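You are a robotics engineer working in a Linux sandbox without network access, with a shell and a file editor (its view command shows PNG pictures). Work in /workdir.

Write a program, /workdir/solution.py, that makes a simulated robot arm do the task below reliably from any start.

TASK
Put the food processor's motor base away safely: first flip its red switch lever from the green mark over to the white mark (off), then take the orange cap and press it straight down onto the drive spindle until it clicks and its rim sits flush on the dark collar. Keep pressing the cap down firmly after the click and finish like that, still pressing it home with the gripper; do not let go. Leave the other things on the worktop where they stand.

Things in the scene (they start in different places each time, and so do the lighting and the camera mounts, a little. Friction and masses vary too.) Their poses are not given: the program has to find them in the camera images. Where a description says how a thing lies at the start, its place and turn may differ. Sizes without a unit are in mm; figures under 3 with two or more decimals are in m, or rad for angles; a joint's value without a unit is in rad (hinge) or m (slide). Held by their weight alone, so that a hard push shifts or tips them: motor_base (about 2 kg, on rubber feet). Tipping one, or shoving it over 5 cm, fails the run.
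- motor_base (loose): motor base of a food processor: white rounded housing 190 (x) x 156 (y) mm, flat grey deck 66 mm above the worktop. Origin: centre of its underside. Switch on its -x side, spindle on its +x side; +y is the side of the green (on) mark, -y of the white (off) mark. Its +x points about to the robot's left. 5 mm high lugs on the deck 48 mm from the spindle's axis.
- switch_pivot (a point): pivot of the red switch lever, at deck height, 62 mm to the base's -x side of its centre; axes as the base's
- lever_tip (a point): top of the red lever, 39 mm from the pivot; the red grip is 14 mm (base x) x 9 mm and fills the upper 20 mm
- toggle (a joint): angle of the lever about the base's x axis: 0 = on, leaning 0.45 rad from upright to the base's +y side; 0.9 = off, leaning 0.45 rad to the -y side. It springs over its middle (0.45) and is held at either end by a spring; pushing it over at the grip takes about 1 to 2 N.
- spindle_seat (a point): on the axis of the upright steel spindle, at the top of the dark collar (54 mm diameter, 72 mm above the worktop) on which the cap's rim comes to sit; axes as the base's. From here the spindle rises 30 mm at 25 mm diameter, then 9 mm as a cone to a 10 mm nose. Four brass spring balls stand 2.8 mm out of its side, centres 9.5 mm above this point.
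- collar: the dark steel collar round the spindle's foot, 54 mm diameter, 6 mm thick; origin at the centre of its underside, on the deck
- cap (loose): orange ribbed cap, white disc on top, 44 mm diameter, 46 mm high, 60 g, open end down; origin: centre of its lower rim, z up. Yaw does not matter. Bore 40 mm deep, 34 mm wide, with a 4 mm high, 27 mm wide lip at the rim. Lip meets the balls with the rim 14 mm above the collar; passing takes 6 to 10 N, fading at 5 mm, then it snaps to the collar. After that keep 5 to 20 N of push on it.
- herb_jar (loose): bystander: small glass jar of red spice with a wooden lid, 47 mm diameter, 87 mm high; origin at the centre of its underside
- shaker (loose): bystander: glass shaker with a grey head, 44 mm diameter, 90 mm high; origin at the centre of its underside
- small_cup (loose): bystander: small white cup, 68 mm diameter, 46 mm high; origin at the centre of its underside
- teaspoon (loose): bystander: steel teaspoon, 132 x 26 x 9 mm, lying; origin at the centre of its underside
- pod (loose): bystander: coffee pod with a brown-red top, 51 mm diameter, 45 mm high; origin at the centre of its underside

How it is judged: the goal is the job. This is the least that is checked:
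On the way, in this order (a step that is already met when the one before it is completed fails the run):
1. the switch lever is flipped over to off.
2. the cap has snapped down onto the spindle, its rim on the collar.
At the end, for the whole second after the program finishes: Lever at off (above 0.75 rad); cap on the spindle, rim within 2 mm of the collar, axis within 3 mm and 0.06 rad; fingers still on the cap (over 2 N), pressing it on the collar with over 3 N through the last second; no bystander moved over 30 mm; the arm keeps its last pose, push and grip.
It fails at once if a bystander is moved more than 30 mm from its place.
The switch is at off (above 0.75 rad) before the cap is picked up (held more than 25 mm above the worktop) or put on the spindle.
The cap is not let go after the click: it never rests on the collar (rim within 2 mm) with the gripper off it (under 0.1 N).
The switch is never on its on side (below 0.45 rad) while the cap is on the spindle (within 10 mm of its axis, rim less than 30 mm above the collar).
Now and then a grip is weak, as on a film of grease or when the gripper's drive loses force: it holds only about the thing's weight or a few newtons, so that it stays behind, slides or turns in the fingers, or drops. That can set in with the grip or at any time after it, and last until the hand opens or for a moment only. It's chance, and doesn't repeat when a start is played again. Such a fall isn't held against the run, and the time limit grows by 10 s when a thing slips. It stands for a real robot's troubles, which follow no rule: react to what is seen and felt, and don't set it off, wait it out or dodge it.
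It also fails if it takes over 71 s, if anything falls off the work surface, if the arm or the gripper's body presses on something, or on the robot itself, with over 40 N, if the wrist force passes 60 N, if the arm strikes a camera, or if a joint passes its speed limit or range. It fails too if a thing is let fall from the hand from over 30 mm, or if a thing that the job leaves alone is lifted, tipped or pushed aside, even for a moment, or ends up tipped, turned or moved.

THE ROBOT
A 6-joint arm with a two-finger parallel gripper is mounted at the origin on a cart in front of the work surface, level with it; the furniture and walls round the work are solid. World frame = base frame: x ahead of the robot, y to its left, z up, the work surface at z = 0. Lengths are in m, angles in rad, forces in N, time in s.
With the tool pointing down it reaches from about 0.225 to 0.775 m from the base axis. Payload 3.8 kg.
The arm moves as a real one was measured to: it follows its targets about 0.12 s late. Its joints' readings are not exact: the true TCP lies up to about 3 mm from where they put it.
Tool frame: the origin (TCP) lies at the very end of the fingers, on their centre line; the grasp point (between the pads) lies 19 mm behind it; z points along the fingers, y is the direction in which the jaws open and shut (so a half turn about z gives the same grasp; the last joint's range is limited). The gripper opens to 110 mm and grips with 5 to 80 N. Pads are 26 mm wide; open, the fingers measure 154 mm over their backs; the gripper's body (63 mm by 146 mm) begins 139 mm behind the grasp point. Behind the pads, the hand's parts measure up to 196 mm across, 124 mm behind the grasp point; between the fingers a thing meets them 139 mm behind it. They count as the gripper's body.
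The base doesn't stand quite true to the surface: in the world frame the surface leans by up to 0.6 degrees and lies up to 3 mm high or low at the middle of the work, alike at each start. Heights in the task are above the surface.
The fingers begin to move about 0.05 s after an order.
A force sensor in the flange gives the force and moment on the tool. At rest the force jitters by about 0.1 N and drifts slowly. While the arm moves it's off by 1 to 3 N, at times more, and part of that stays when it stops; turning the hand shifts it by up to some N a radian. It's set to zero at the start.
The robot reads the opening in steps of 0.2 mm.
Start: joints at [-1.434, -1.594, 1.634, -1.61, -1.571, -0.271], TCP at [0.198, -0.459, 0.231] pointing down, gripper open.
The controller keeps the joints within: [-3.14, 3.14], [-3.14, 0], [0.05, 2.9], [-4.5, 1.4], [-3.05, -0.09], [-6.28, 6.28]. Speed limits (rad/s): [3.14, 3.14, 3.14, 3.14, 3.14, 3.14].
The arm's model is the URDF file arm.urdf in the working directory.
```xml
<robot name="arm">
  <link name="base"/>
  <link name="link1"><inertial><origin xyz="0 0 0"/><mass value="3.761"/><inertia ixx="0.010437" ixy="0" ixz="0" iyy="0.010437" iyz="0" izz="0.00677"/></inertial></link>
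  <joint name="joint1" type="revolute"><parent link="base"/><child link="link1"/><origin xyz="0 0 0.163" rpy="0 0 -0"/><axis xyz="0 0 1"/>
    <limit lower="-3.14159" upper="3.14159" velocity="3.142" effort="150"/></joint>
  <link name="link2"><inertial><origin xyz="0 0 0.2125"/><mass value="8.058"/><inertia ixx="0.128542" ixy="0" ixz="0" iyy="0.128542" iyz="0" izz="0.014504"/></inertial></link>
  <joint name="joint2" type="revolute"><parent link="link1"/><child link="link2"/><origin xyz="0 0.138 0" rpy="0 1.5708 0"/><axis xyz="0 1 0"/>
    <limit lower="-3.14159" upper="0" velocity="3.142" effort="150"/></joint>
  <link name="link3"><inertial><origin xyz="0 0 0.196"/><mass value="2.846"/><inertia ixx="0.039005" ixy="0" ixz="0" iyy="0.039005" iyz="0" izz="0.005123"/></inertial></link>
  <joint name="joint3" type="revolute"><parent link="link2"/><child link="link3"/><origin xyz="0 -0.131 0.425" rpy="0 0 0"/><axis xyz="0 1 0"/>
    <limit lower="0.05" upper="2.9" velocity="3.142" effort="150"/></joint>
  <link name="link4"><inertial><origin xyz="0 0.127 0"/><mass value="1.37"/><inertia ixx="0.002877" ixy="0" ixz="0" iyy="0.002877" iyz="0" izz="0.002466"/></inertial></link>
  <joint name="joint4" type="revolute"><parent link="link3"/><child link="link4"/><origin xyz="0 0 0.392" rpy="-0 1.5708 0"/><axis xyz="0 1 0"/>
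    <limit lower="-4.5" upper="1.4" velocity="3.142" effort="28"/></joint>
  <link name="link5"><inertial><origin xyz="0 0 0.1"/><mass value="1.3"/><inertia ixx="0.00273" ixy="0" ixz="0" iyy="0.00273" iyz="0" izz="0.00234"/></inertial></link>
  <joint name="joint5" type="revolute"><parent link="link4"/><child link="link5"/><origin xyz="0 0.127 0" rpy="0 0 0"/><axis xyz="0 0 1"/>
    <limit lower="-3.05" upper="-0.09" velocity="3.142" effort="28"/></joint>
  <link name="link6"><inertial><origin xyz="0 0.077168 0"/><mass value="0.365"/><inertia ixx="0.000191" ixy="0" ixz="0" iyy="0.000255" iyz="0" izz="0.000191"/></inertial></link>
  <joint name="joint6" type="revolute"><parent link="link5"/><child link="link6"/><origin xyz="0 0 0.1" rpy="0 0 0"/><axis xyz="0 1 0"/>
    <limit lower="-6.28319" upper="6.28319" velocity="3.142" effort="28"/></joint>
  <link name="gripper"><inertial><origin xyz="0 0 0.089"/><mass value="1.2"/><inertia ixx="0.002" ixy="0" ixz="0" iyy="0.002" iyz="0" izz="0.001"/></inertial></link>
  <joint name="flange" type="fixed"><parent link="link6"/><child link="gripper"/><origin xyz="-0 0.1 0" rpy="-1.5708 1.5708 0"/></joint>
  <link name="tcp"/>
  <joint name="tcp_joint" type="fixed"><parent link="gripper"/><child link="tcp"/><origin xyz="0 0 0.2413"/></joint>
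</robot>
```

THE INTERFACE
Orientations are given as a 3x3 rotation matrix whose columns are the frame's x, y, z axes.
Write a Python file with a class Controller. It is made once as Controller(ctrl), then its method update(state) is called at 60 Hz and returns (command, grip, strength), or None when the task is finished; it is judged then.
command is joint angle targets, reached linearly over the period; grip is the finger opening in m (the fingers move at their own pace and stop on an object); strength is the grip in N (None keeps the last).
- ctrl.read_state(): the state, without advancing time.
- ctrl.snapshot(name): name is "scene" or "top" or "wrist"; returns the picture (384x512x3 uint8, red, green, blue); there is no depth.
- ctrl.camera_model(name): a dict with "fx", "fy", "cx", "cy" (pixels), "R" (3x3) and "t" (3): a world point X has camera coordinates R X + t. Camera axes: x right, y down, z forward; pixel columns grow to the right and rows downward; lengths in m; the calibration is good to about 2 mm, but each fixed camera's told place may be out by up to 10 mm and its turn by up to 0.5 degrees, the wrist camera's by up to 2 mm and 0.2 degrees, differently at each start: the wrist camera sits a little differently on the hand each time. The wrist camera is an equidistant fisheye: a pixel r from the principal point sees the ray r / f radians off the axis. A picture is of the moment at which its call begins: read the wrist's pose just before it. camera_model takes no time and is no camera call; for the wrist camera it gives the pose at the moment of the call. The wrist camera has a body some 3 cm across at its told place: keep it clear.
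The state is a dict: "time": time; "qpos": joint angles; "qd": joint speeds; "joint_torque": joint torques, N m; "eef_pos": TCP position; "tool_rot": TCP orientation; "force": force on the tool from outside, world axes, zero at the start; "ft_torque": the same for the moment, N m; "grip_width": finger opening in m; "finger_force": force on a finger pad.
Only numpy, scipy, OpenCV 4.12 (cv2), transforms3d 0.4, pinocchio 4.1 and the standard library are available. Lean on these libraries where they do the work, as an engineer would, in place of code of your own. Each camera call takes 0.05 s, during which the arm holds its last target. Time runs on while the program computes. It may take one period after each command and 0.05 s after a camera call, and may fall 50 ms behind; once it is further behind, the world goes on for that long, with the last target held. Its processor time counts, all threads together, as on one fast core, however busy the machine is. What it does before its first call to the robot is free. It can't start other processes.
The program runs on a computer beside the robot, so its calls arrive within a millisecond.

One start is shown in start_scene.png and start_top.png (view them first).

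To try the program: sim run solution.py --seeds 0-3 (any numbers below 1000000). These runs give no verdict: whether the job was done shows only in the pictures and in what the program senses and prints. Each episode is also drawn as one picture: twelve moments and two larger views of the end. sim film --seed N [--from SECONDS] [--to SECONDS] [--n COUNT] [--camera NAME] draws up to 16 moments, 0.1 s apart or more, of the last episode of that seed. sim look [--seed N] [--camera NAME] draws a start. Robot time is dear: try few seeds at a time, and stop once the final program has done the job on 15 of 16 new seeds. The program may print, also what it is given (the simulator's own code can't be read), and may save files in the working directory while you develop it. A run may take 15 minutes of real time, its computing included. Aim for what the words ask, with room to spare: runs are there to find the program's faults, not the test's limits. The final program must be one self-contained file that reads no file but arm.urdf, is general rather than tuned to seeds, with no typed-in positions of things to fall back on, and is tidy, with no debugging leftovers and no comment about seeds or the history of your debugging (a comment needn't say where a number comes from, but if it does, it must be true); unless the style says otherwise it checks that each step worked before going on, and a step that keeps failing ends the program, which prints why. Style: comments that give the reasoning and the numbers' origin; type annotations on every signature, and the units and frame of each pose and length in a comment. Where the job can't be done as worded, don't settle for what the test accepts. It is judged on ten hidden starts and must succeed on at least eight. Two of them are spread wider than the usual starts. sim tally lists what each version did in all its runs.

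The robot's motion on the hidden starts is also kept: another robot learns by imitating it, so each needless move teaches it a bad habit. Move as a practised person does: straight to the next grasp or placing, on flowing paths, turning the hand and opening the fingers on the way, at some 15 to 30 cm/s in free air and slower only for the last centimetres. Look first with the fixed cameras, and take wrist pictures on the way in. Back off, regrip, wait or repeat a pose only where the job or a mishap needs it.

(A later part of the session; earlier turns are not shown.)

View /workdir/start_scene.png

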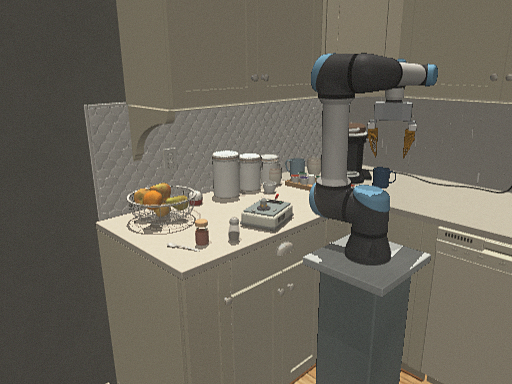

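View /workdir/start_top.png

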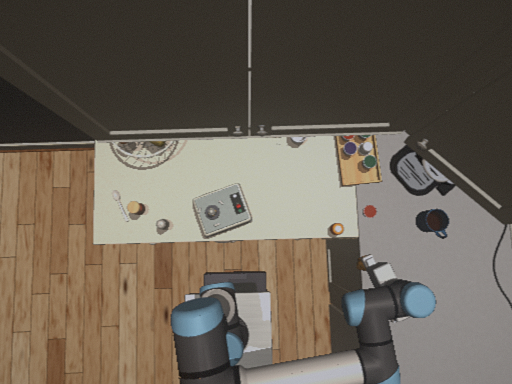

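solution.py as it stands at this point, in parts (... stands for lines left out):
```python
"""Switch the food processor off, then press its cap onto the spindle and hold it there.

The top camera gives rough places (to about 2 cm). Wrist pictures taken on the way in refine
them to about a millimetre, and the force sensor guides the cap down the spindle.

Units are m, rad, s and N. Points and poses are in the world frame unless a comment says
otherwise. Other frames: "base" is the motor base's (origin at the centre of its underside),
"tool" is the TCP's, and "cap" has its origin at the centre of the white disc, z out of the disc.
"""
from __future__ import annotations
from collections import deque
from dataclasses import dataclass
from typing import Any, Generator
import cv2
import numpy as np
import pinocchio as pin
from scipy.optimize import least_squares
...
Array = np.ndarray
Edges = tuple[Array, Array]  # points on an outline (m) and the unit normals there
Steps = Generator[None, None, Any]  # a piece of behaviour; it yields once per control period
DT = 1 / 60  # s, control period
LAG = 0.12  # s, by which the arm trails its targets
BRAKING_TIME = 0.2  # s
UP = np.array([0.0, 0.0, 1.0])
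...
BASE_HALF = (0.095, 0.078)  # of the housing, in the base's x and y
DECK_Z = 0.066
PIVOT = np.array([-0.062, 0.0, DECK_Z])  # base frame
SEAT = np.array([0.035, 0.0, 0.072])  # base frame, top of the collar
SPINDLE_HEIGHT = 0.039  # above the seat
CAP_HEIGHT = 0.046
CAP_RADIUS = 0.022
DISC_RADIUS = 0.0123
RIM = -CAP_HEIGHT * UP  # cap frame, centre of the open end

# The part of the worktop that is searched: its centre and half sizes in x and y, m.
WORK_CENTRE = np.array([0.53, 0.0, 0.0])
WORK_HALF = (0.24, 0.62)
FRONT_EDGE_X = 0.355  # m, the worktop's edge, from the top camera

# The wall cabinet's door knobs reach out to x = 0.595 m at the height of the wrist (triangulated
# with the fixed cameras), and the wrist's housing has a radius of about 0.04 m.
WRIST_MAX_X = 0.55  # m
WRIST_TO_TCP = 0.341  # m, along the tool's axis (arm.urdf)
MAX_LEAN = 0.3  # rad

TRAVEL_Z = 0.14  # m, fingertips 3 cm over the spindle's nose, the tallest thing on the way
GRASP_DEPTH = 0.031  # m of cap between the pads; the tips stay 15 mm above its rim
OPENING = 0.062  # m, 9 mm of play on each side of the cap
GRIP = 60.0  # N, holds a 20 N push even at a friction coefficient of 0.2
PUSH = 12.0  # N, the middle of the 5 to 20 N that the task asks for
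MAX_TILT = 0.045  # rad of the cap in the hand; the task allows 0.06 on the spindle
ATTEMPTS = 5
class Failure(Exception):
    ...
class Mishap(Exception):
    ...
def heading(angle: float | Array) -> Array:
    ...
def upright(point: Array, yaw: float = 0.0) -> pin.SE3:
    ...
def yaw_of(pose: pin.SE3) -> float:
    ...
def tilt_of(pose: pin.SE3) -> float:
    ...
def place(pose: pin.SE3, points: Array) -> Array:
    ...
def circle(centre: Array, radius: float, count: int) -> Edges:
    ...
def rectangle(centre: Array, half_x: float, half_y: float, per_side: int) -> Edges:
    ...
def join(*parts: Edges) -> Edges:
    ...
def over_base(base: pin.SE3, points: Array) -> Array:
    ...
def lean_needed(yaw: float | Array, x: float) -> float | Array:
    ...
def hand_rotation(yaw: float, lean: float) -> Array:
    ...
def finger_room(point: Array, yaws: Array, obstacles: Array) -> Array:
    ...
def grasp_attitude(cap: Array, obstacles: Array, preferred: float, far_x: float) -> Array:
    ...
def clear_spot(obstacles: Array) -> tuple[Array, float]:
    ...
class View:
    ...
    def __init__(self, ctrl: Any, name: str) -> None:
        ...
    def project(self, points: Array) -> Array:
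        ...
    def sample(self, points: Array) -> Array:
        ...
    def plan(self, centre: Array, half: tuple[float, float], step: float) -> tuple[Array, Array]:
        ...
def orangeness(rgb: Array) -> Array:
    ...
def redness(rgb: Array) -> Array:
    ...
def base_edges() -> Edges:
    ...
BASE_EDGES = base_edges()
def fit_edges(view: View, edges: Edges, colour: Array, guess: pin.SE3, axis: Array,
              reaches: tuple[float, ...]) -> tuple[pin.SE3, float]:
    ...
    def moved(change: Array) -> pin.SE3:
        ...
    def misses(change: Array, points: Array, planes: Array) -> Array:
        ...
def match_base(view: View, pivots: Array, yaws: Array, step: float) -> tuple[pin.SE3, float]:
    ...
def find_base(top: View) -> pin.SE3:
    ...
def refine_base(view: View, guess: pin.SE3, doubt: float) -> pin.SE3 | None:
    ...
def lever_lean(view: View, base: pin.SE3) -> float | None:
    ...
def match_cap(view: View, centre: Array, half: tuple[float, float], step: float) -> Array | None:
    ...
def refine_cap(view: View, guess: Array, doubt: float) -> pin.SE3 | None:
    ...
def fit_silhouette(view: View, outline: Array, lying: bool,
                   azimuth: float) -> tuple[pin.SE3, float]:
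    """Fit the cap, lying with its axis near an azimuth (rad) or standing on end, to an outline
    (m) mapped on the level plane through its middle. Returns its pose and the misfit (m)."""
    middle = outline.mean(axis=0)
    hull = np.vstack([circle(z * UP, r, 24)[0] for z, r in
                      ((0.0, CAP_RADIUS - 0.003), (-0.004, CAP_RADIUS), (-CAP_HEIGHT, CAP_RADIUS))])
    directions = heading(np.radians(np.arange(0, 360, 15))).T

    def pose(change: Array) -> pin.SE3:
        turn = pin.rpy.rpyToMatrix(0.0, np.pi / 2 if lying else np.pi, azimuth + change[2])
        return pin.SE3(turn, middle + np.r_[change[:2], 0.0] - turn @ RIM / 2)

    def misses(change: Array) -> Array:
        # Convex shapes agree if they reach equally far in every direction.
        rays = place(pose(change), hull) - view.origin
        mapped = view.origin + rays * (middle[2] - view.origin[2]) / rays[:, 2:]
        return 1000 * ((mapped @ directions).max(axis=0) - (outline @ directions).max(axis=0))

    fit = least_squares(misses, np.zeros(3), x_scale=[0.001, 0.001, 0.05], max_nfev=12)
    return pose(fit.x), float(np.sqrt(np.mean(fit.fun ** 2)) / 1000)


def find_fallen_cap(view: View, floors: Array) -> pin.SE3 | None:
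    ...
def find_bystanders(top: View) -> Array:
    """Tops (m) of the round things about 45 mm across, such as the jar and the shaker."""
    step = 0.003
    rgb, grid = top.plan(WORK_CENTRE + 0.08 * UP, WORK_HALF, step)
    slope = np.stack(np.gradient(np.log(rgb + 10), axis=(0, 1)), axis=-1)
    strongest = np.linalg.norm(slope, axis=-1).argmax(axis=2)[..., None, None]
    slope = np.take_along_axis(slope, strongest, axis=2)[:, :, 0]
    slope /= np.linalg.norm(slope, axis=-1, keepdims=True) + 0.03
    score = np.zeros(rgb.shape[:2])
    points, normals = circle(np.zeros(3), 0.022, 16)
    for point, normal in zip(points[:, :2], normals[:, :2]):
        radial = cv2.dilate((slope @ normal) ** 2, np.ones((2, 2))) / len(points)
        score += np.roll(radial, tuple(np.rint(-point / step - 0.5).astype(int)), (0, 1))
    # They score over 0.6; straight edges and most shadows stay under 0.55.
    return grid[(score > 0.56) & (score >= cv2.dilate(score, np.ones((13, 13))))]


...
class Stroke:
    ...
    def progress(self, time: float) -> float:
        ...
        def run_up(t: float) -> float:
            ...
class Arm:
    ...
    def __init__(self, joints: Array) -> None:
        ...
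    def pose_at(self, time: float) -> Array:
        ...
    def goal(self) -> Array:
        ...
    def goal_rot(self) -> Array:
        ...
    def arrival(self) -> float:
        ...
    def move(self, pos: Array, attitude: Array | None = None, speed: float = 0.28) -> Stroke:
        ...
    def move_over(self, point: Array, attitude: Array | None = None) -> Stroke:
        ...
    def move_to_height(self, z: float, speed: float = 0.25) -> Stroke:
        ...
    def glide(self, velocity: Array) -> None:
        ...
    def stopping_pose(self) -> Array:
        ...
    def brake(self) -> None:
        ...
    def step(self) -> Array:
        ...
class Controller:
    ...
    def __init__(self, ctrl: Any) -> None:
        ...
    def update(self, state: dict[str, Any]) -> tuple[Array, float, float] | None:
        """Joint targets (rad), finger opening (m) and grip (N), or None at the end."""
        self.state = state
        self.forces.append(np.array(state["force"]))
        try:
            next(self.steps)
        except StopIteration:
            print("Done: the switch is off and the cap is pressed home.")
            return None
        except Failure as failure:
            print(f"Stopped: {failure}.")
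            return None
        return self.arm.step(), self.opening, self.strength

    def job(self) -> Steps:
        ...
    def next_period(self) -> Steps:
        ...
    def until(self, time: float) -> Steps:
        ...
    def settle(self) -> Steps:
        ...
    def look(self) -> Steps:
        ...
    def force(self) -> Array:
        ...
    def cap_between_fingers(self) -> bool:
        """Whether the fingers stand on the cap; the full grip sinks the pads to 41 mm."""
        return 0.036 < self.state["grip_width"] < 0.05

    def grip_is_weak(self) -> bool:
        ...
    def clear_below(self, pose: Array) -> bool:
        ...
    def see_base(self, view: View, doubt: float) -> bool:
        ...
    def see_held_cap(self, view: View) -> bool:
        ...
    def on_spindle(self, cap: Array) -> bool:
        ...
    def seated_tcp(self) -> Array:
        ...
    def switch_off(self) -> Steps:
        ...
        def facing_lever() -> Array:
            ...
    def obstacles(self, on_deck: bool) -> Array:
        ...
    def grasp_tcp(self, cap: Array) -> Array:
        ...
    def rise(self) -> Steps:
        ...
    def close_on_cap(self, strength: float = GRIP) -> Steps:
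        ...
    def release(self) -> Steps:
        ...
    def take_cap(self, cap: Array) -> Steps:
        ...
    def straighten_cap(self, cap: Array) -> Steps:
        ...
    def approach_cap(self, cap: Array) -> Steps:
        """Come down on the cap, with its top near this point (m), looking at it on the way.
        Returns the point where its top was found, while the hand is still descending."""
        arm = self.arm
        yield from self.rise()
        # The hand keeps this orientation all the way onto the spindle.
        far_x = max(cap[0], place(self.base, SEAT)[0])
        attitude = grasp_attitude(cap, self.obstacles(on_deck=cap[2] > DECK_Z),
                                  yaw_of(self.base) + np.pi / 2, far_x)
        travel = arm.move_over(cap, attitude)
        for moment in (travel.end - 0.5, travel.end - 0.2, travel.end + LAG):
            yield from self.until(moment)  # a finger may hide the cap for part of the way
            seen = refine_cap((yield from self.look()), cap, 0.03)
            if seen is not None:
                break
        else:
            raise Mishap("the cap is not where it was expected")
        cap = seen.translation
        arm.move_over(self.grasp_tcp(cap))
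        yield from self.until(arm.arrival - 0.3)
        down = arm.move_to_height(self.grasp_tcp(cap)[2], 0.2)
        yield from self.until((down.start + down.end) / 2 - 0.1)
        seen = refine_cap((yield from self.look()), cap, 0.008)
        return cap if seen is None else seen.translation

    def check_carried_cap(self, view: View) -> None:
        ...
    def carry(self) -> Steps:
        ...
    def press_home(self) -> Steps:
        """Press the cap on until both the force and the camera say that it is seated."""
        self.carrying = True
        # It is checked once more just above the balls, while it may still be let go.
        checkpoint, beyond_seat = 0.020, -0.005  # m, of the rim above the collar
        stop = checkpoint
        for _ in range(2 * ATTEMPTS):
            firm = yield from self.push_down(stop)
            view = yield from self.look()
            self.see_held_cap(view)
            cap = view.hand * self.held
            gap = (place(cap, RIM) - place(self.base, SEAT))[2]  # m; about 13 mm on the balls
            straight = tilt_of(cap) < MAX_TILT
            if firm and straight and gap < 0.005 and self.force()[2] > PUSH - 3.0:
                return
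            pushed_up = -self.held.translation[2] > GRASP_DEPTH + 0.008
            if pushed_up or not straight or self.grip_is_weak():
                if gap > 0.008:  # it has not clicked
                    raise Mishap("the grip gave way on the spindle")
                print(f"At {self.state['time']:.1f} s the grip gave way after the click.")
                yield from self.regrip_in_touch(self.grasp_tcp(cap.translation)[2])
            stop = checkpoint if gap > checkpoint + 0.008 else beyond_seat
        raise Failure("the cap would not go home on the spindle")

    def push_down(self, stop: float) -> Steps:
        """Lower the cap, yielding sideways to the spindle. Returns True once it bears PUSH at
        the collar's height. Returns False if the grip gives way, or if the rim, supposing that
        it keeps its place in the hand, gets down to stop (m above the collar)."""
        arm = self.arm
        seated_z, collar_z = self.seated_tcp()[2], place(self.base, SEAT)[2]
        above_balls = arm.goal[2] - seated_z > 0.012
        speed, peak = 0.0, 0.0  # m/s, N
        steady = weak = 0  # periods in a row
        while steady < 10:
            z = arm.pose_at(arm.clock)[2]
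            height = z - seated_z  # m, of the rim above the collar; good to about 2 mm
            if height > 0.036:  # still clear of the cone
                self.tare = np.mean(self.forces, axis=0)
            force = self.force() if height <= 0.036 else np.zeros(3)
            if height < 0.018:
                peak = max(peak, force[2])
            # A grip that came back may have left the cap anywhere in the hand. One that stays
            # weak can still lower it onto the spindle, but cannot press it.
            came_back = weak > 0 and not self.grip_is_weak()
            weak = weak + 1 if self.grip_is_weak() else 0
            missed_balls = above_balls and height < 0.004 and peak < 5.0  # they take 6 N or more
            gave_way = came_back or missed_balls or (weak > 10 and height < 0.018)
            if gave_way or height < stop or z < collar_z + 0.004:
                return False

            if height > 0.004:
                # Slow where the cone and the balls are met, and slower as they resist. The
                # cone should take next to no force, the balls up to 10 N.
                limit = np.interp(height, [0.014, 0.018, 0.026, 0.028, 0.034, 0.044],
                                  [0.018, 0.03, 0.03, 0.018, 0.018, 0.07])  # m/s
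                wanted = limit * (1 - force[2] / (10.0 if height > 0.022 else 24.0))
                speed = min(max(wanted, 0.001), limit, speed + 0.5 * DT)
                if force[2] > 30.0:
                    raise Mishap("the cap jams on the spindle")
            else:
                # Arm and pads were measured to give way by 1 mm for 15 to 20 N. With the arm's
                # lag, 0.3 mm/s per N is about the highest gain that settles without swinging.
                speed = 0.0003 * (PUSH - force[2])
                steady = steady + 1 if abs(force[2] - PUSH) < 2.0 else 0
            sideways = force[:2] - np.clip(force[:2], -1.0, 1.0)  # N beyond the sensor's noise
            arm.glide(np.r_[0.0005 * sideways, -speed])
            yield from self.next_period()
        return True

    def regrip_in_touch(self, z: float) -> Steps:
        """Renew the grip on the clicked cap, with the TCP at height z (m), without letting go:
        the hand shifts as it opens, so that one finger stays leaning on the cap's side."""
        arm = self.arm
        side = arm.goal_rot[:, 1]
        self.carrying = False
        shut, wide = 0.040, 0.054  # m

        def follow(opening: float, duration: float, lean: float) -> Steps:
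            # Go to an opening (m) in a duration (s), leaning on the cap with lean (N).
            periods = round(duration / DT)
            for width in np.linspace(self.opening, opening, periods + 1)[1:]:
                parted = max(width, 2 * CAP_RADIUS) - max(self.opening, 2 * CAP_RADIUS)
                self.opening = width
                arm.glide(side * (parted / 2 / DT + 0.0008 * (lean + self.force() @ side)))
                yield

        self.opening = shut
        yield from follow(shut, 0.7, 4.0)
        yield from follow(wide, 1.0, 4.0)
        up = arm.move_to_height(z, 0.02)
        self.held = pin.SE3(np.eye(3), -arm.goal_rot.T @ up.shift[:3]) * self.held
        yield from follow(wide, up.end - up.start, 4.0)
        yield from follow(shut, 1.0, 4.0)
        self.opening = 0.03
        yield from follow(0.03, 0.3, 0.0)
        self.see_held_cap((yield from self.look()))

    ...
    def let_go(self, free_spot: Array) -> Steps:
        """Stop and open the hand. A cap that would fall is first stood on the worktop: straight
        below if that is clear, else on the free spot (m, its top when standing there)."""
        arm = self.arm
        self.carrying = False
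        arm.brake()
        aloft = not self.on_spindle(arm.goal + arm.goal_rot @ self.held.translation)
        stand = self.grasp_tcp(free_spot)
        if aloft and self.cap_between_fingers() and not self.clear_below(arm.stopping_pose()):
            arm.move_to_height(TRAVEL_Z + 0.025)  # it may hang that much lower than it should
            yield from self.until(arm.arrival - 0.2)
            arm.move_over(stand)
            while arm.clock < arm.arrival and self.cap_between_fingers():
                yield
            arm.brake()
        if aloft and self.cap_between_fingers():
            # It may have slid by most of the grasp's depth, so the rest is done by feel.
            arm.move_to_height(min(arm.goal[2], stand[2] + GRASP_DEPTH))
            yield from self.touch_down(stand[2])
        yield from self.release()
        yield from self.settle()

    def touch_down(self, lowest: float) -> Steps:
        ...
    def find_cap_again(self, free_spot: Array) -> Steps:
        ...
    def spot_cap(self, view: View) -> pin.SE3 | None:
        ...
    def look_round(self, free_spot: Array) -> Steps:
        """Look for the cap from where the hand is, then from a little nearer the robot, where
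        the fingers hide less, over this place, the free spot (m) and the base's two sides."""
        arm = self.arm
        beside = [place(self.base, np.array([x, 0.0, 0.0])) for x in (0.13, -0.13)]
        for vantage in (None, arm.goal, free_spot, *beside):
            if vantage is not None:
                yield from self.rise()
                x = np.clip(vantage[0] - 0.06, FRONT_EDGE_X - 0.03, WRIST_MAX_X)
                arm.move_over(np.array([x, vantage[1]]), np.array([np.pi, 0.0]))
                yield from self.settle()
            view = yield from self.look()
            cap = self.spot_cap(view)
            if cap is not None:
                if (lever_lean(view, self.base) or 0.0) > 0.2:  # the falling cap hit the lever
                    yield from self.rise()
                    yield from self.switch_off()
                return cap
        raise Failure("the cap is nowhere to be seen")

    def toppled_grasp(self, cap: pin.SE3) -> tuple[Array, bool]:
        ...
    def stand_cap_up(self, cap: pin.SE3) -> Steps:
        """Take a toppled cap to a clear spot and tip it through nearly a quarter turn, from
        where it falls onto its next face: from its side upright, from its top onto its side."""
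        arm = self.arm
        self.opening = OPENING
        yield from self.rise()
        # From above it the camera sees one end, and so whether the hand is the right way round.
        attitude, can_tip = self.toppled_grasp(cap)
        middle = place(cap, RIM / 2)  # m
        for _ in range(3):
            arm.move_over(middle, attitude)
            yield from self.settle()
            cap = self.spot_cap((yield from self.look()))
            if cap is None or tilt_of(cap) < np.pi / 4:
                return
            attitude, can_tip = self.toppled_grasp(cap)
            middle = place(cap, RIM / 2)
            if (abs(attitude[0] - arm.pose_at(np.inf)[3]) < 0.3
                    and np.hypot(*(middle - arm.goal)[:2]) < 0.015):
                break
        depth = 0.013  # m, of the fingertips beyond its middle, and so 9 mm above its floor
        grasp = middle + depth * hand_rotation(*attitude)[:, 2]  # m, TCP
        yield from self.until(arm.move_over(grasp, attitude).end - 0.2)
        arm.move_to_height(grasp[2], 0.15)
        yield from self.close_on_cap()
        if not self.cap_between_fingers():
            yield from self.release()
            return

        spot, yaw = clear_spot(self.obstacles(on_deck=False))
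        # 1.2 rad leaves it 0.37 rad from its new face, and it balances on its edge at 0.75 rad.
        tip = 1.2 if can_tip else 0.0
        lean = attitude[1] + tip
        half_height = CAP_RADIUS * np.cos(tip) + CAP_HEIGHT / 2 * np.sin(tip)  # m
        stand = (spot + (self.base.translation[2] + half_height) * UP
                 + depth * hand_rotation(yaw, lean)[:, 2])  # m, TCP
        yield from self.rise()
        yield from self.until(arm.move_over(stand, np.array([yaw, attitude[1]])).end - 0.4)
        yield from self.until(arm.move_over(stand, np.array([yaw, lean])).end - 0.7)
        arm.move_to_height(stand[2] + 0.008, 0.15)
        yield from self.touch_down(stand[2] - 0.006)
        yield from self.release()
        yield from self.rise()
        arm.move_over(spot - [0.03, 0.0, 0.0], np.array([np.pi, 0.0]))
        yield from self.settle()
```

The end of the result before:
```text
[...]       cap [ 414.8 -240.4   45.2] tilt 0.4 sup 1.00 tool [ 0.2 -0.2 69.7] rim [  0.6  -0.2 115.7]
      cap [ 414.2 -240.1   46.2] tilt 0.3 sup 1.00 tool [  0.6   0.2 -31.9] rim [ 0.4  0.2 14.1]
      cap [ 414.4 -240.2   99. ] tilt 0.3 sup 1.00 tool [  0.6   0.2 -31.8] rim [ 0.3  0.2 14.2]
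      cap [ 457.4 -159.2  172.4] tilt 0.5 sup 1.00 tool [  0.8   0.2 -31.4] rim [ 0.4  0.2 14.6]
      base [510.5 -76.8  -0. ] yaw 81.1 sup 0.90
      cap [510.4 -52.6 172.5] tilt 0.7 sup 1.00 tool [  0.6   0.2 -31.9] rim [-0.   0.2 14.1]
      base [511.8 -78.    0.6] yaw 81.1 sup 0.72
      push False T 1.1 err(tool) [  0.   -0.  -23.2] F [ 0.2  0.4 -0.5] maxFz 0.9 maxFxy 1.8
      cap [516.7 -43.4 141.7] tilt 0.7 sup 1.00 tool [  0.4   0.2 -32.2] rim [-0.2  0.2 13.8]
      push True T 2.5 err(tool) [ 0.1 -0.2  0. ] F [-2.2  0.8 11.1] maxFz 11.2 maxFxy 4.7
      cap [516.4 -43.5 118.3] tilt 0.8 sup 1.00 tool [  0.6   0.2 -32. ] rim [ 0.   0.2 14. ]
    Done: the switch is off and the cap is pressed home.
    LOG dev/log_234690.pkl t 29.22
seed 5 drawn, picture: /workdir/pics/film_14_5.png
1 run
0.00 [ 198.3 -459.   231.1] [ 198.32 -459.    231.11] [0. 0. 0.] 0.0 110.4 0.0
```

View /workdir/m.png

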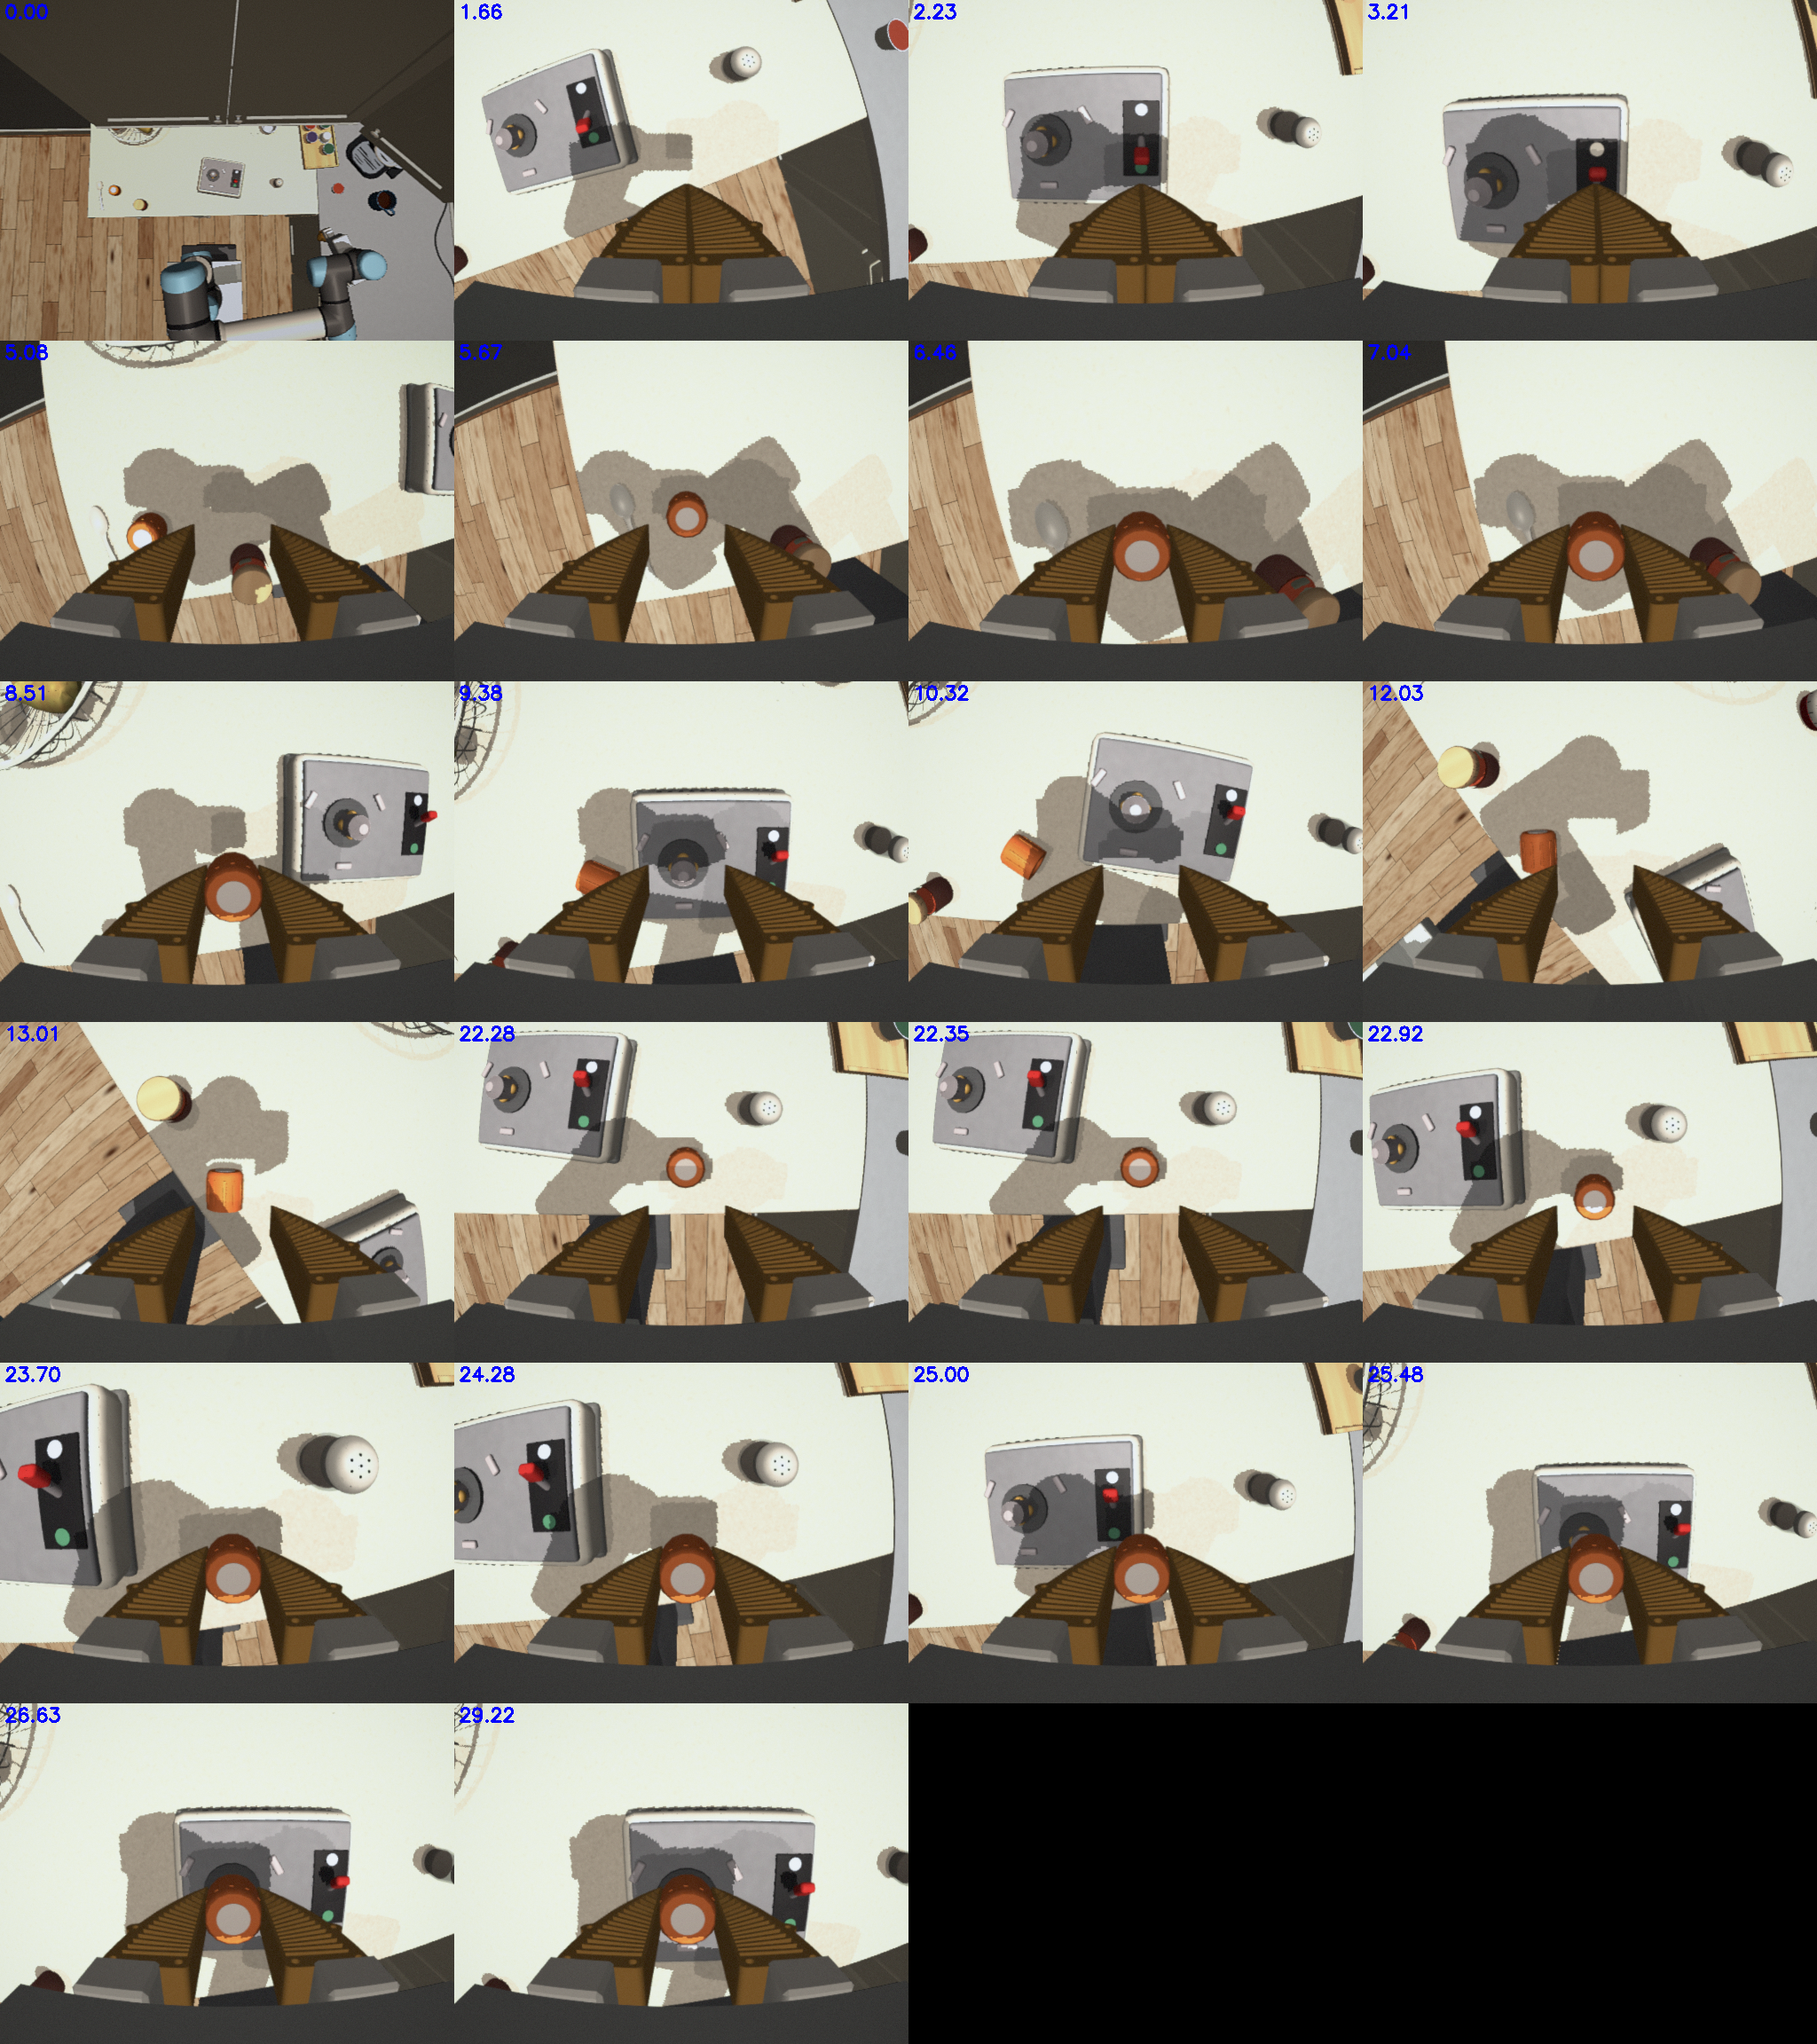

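```bash
cd /workdir; python3 - <<'E'
s=open('solution.py').read()
def rep(a,b):
    global s
    assert s.count(a)==1,a
    s=s.replace(a,b)
rep('''the full grip sinks the pads to 41 mm."""
        return 0.036 <''','''the full grip sinks them to 39 to 42 mm."""
        return 0.034 <''')
rep("(to about 2 cm)","(to 2 or 3 cm)")
rep('''With the arm's
                # lag, 0.3 mm/s per N is about the highest gain that settles without swinging.''','''At 0.3 mm/s
                # per N the force then settles without swinging, in spite of the arm's lag.''')
rep("# They score over 0.6; straight edges and most shadows stay under 0.55.","# A whole circle of edges passes this score; straight edges and most shadows do not.")
rep('''reach out to x = 0.595 m at the height of the wrist (triangulated
# with the fixed cameras), and''','''reach out to x = 0.60 m at the height of the wrist (triangulated
# with the fixed cameras), and''')
rep("it balances on its edge at 0.75 rad","it balances on its edge near 0.75")
rep('''            print("Done: the switch is off and the cap is pressed home.")
''','')
rep('''self.force()[2] > PUSH - 3.0:
''','''self.force()[2] > PUSH - 3.0:
                print(f"Done: switch off; cap pressed with {self.force()[2]:.1f} N, seen at a gap "
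                      f"of {1000 * gap:.1f} mm and a tilt of {tilt_of(cap):.3f} rad.")
''')
rep('''        stand = self.grasp_tcp(free_spot)
''','''        stand = self.grasp_tcp(free_spot)  # m, TCP
''')
rep('''        seated_z, collar_z = self.seated_tcp()[2], place(self.base, SEAT)[2]
''','''        seated_z, collar_z = self.seated_tcp()[2], place(self.base, SEAT)[2]  # m
''')
rep('''            z = arm.pose_at(arm.clock)[2]
''','''            z = arm.pose_at(arm.clock)[2]  # m, of the fingertips, which must stay off the collar
''')
rep('''        far_x = max(cap[0], place(self.base, SEAT)[0])
''','''        far_x = max(cap[0], place(self.base, SEAT)[0])  # m
''')
rep('''        beside = [place(self.base, np.array([x, 0.0, 0.0])) for x in (0.13, -0.13)]
''','''        beside = [place(self.base, np.array([x, 0.0, 0.0])) for x in (0.13, -0.13)]  # m
''')
rep('''    hull = np.vstack([circle''','''    # m, cap frame; the edge of its top is rounded
    hull = np.vstack([circle''')
rep('''        self.opening = shut
        yield from follow(shut, 0.7, 4.0)''','''        # 4 N keeps the contact through the fingers' lag, and is far from shifting the base.
        self.opening = shut
        yield from follow(shut, 0.7, 4.0)''')
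open('solution.py','w').write(s)
E
awk 'length>100{print FNR": "length}' solution.py; sim run solution.py --seeds 100-103
```

```text
seed 100: ran (12.89 s, 0.11 s of it while the program computed)
  peaks (forces smoothed over 0.04 s; joint_speed as a share of its limit): {'wrist_N': 11.1, 'joint_speed': 0.25}
  printed:
    Done: switch off; cap pressed with 11.5 N, seen at a gap of -1.8 mm and a tilt of 0.016 rad.
seed 101: ran (14.14 s, 0.14 s of it while the program computed)
  peaks (forces smoothed over 0.04 s; joint_speed as a share of its limit): {'wrist_N': 10.14, 'joint_speed': 0.23}
  printed:
    Done: switch off; cap pressed with 11.3 N, seen at a gap of -0.2 mm and a tilt of 0.013 rad.
seed 102: ran (13.7 s, 0.1 s of it while the program computed)
  peaks (forces smoothed over 0.04 s; joint_speed as a share of its limit): {'wrist_N': 11.37, 'joint_speed': 0.22}
  printed:
    Done: switch off; cap pressed with 10.9 N, seen at a gap of -0.2 mm and a tilt of 0.013 rad.
seed 103: ran (15.42 s, 0.1 s of it while the program computed)
  peaks (forces smoothed over 0.04 s; joint_speed as a share of its limit): {'wrist_N': 11.4, 'joint_speed': 0.23}
  printed:
    At 5.9 s the grip went weak.
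    Done: switch off; cap pressed with 11.4 N, seen at a gap of -2.4 mm and a tilt of 0.016 rad.
seed 100 drawn, picture: /workdir/pics/film_18_100.png
seed 101 drawn, picture: /workdir/pics/film_18_101.png
seed 102 drawn, picture: /workdir/pics/film_18_102.png
seed 103 drawn, picture: /workdir/pics/film_18_103.png
4 run
```

View /workdir/pics/film_18_103.png

```bash
cd /workdir; sim run solution.py --seeds 104-109 | grep -v drawn
```

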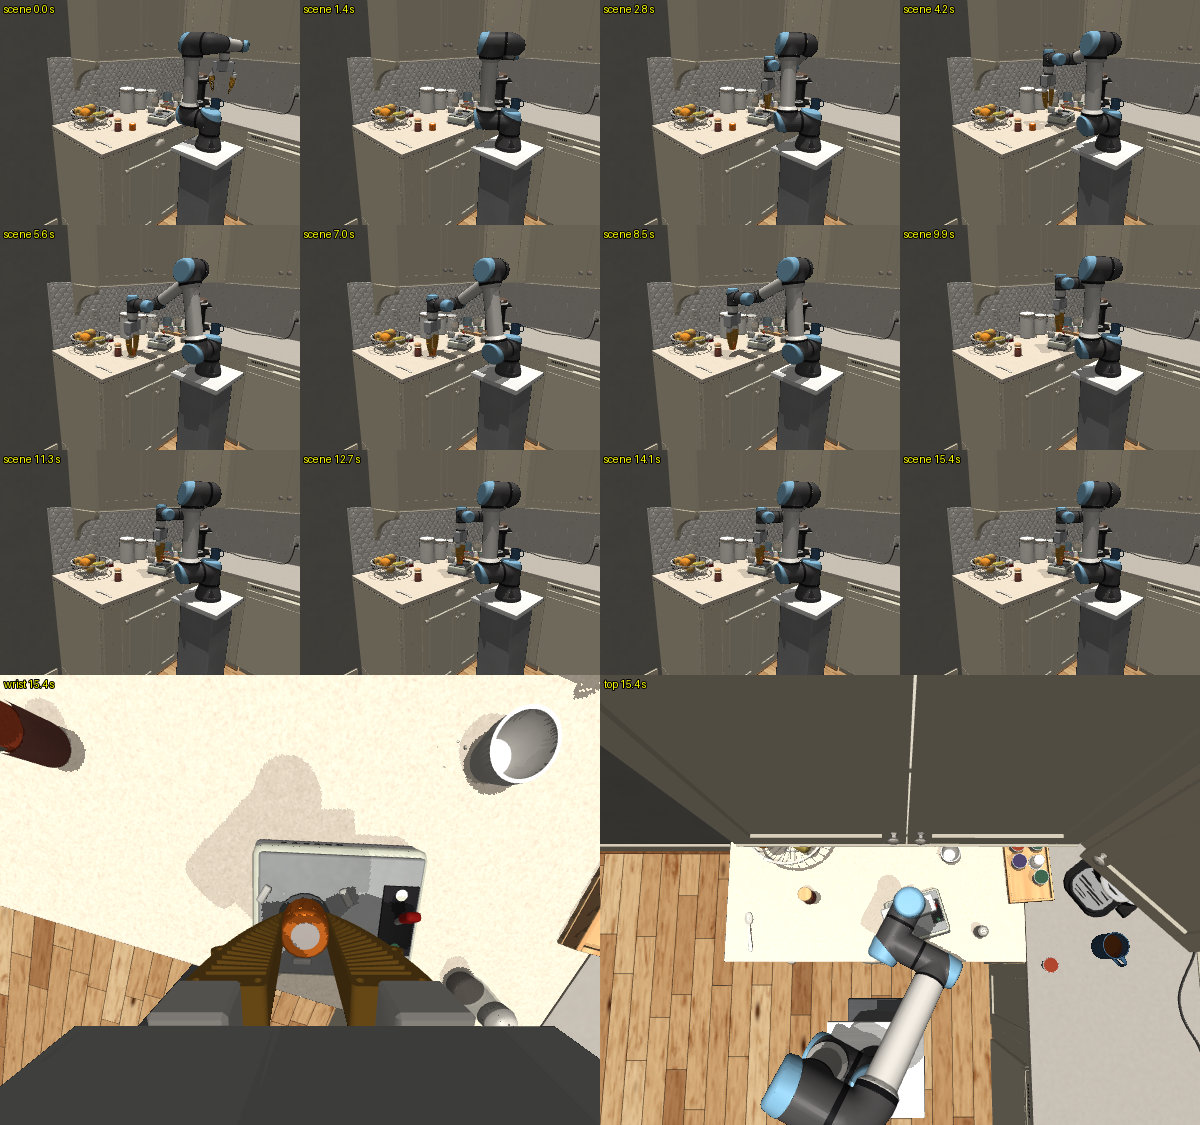

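```text
seed 104: ran (13.82 s, 0.13 s of it while the program computed)
  peaks (forces smoothed over 0.04 s; joint_speed as a share of its limit): {'wrist_N': 11.97, 'joint_speed': 0.24}
  printed:
    Done: switch off; cap pressed with 11.2 N, seen at a gap of -1.7 mm and a tilt of 0.016 rad.
seed 105: ran (12.98 s, 0.12 s of it while the program computed)
  peaks (forces smoothed over 0.04 s; joint_speed as a share of its limit): {'wrist_N': 10.62, 'joint_speed': 0.22}
  printed:
    Done: switch off; cap pressed with 11.2 N, seen at a gap of -0.5 mm and a tilt of 0.013 rad.
seed 106: ran (32.88 s, 0.13 s of it while the program computed)
  peaks (forces smoothed over 0.04 s; joint_speed as a share of its limit): {'wrist_N': 3.44, 'joint_speed': 0.22}
  printed:
    At 6.9 s the cap has shifted in the fingers.
    At 12.0 s the cap has shifted in the fingers.
    At 17.2 s the cap has shifted in the fingers.
    At 22.4 s the cap has shifted in the fingers.
    At 27.5 s the cap has shifted in the fingers.
    Stopped: the cap was lost 5 times.
seed 107: ran (12.89 s, 0.12 s of it while the program computed)
  peaks (forces smoothed over 0.04 s; joint_speed as a share of its limit): {'wrist_N': 11.69, 'joint_speed': 0.23}
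  printed:
    Done: switch off; cap pressed with 11.8 N, seen at a gap of -1.6 mm and a tilt of 0.015 rad.
seed 108: ran (11.84 s, 0.17 s of it while the program computed)
  peaks (forces smoothed over 0.04 s; joint_speed as a share of its limit): {'wrist_N': 12.0, 'joint_speed': 0.54}
  printed:
    Done: switch off; cap pressed with 11.8 N, seen at a gap of 1.2 mm and a tilt of 0.014 rad.
seed 109: ran (12.7 s, 0.13 s of it while the program computed)
  peaks (forces smoothed over 0.04 s; joint_speed as a share of its limit): {'wrist_N': 11.55, 'joint_speed': 0.23}
  printed:
    Done: switch off; cap pressed with 11.3 N, seen at a gap of -1.2 mm and a tilt of 0.018 rad.
6 run
```

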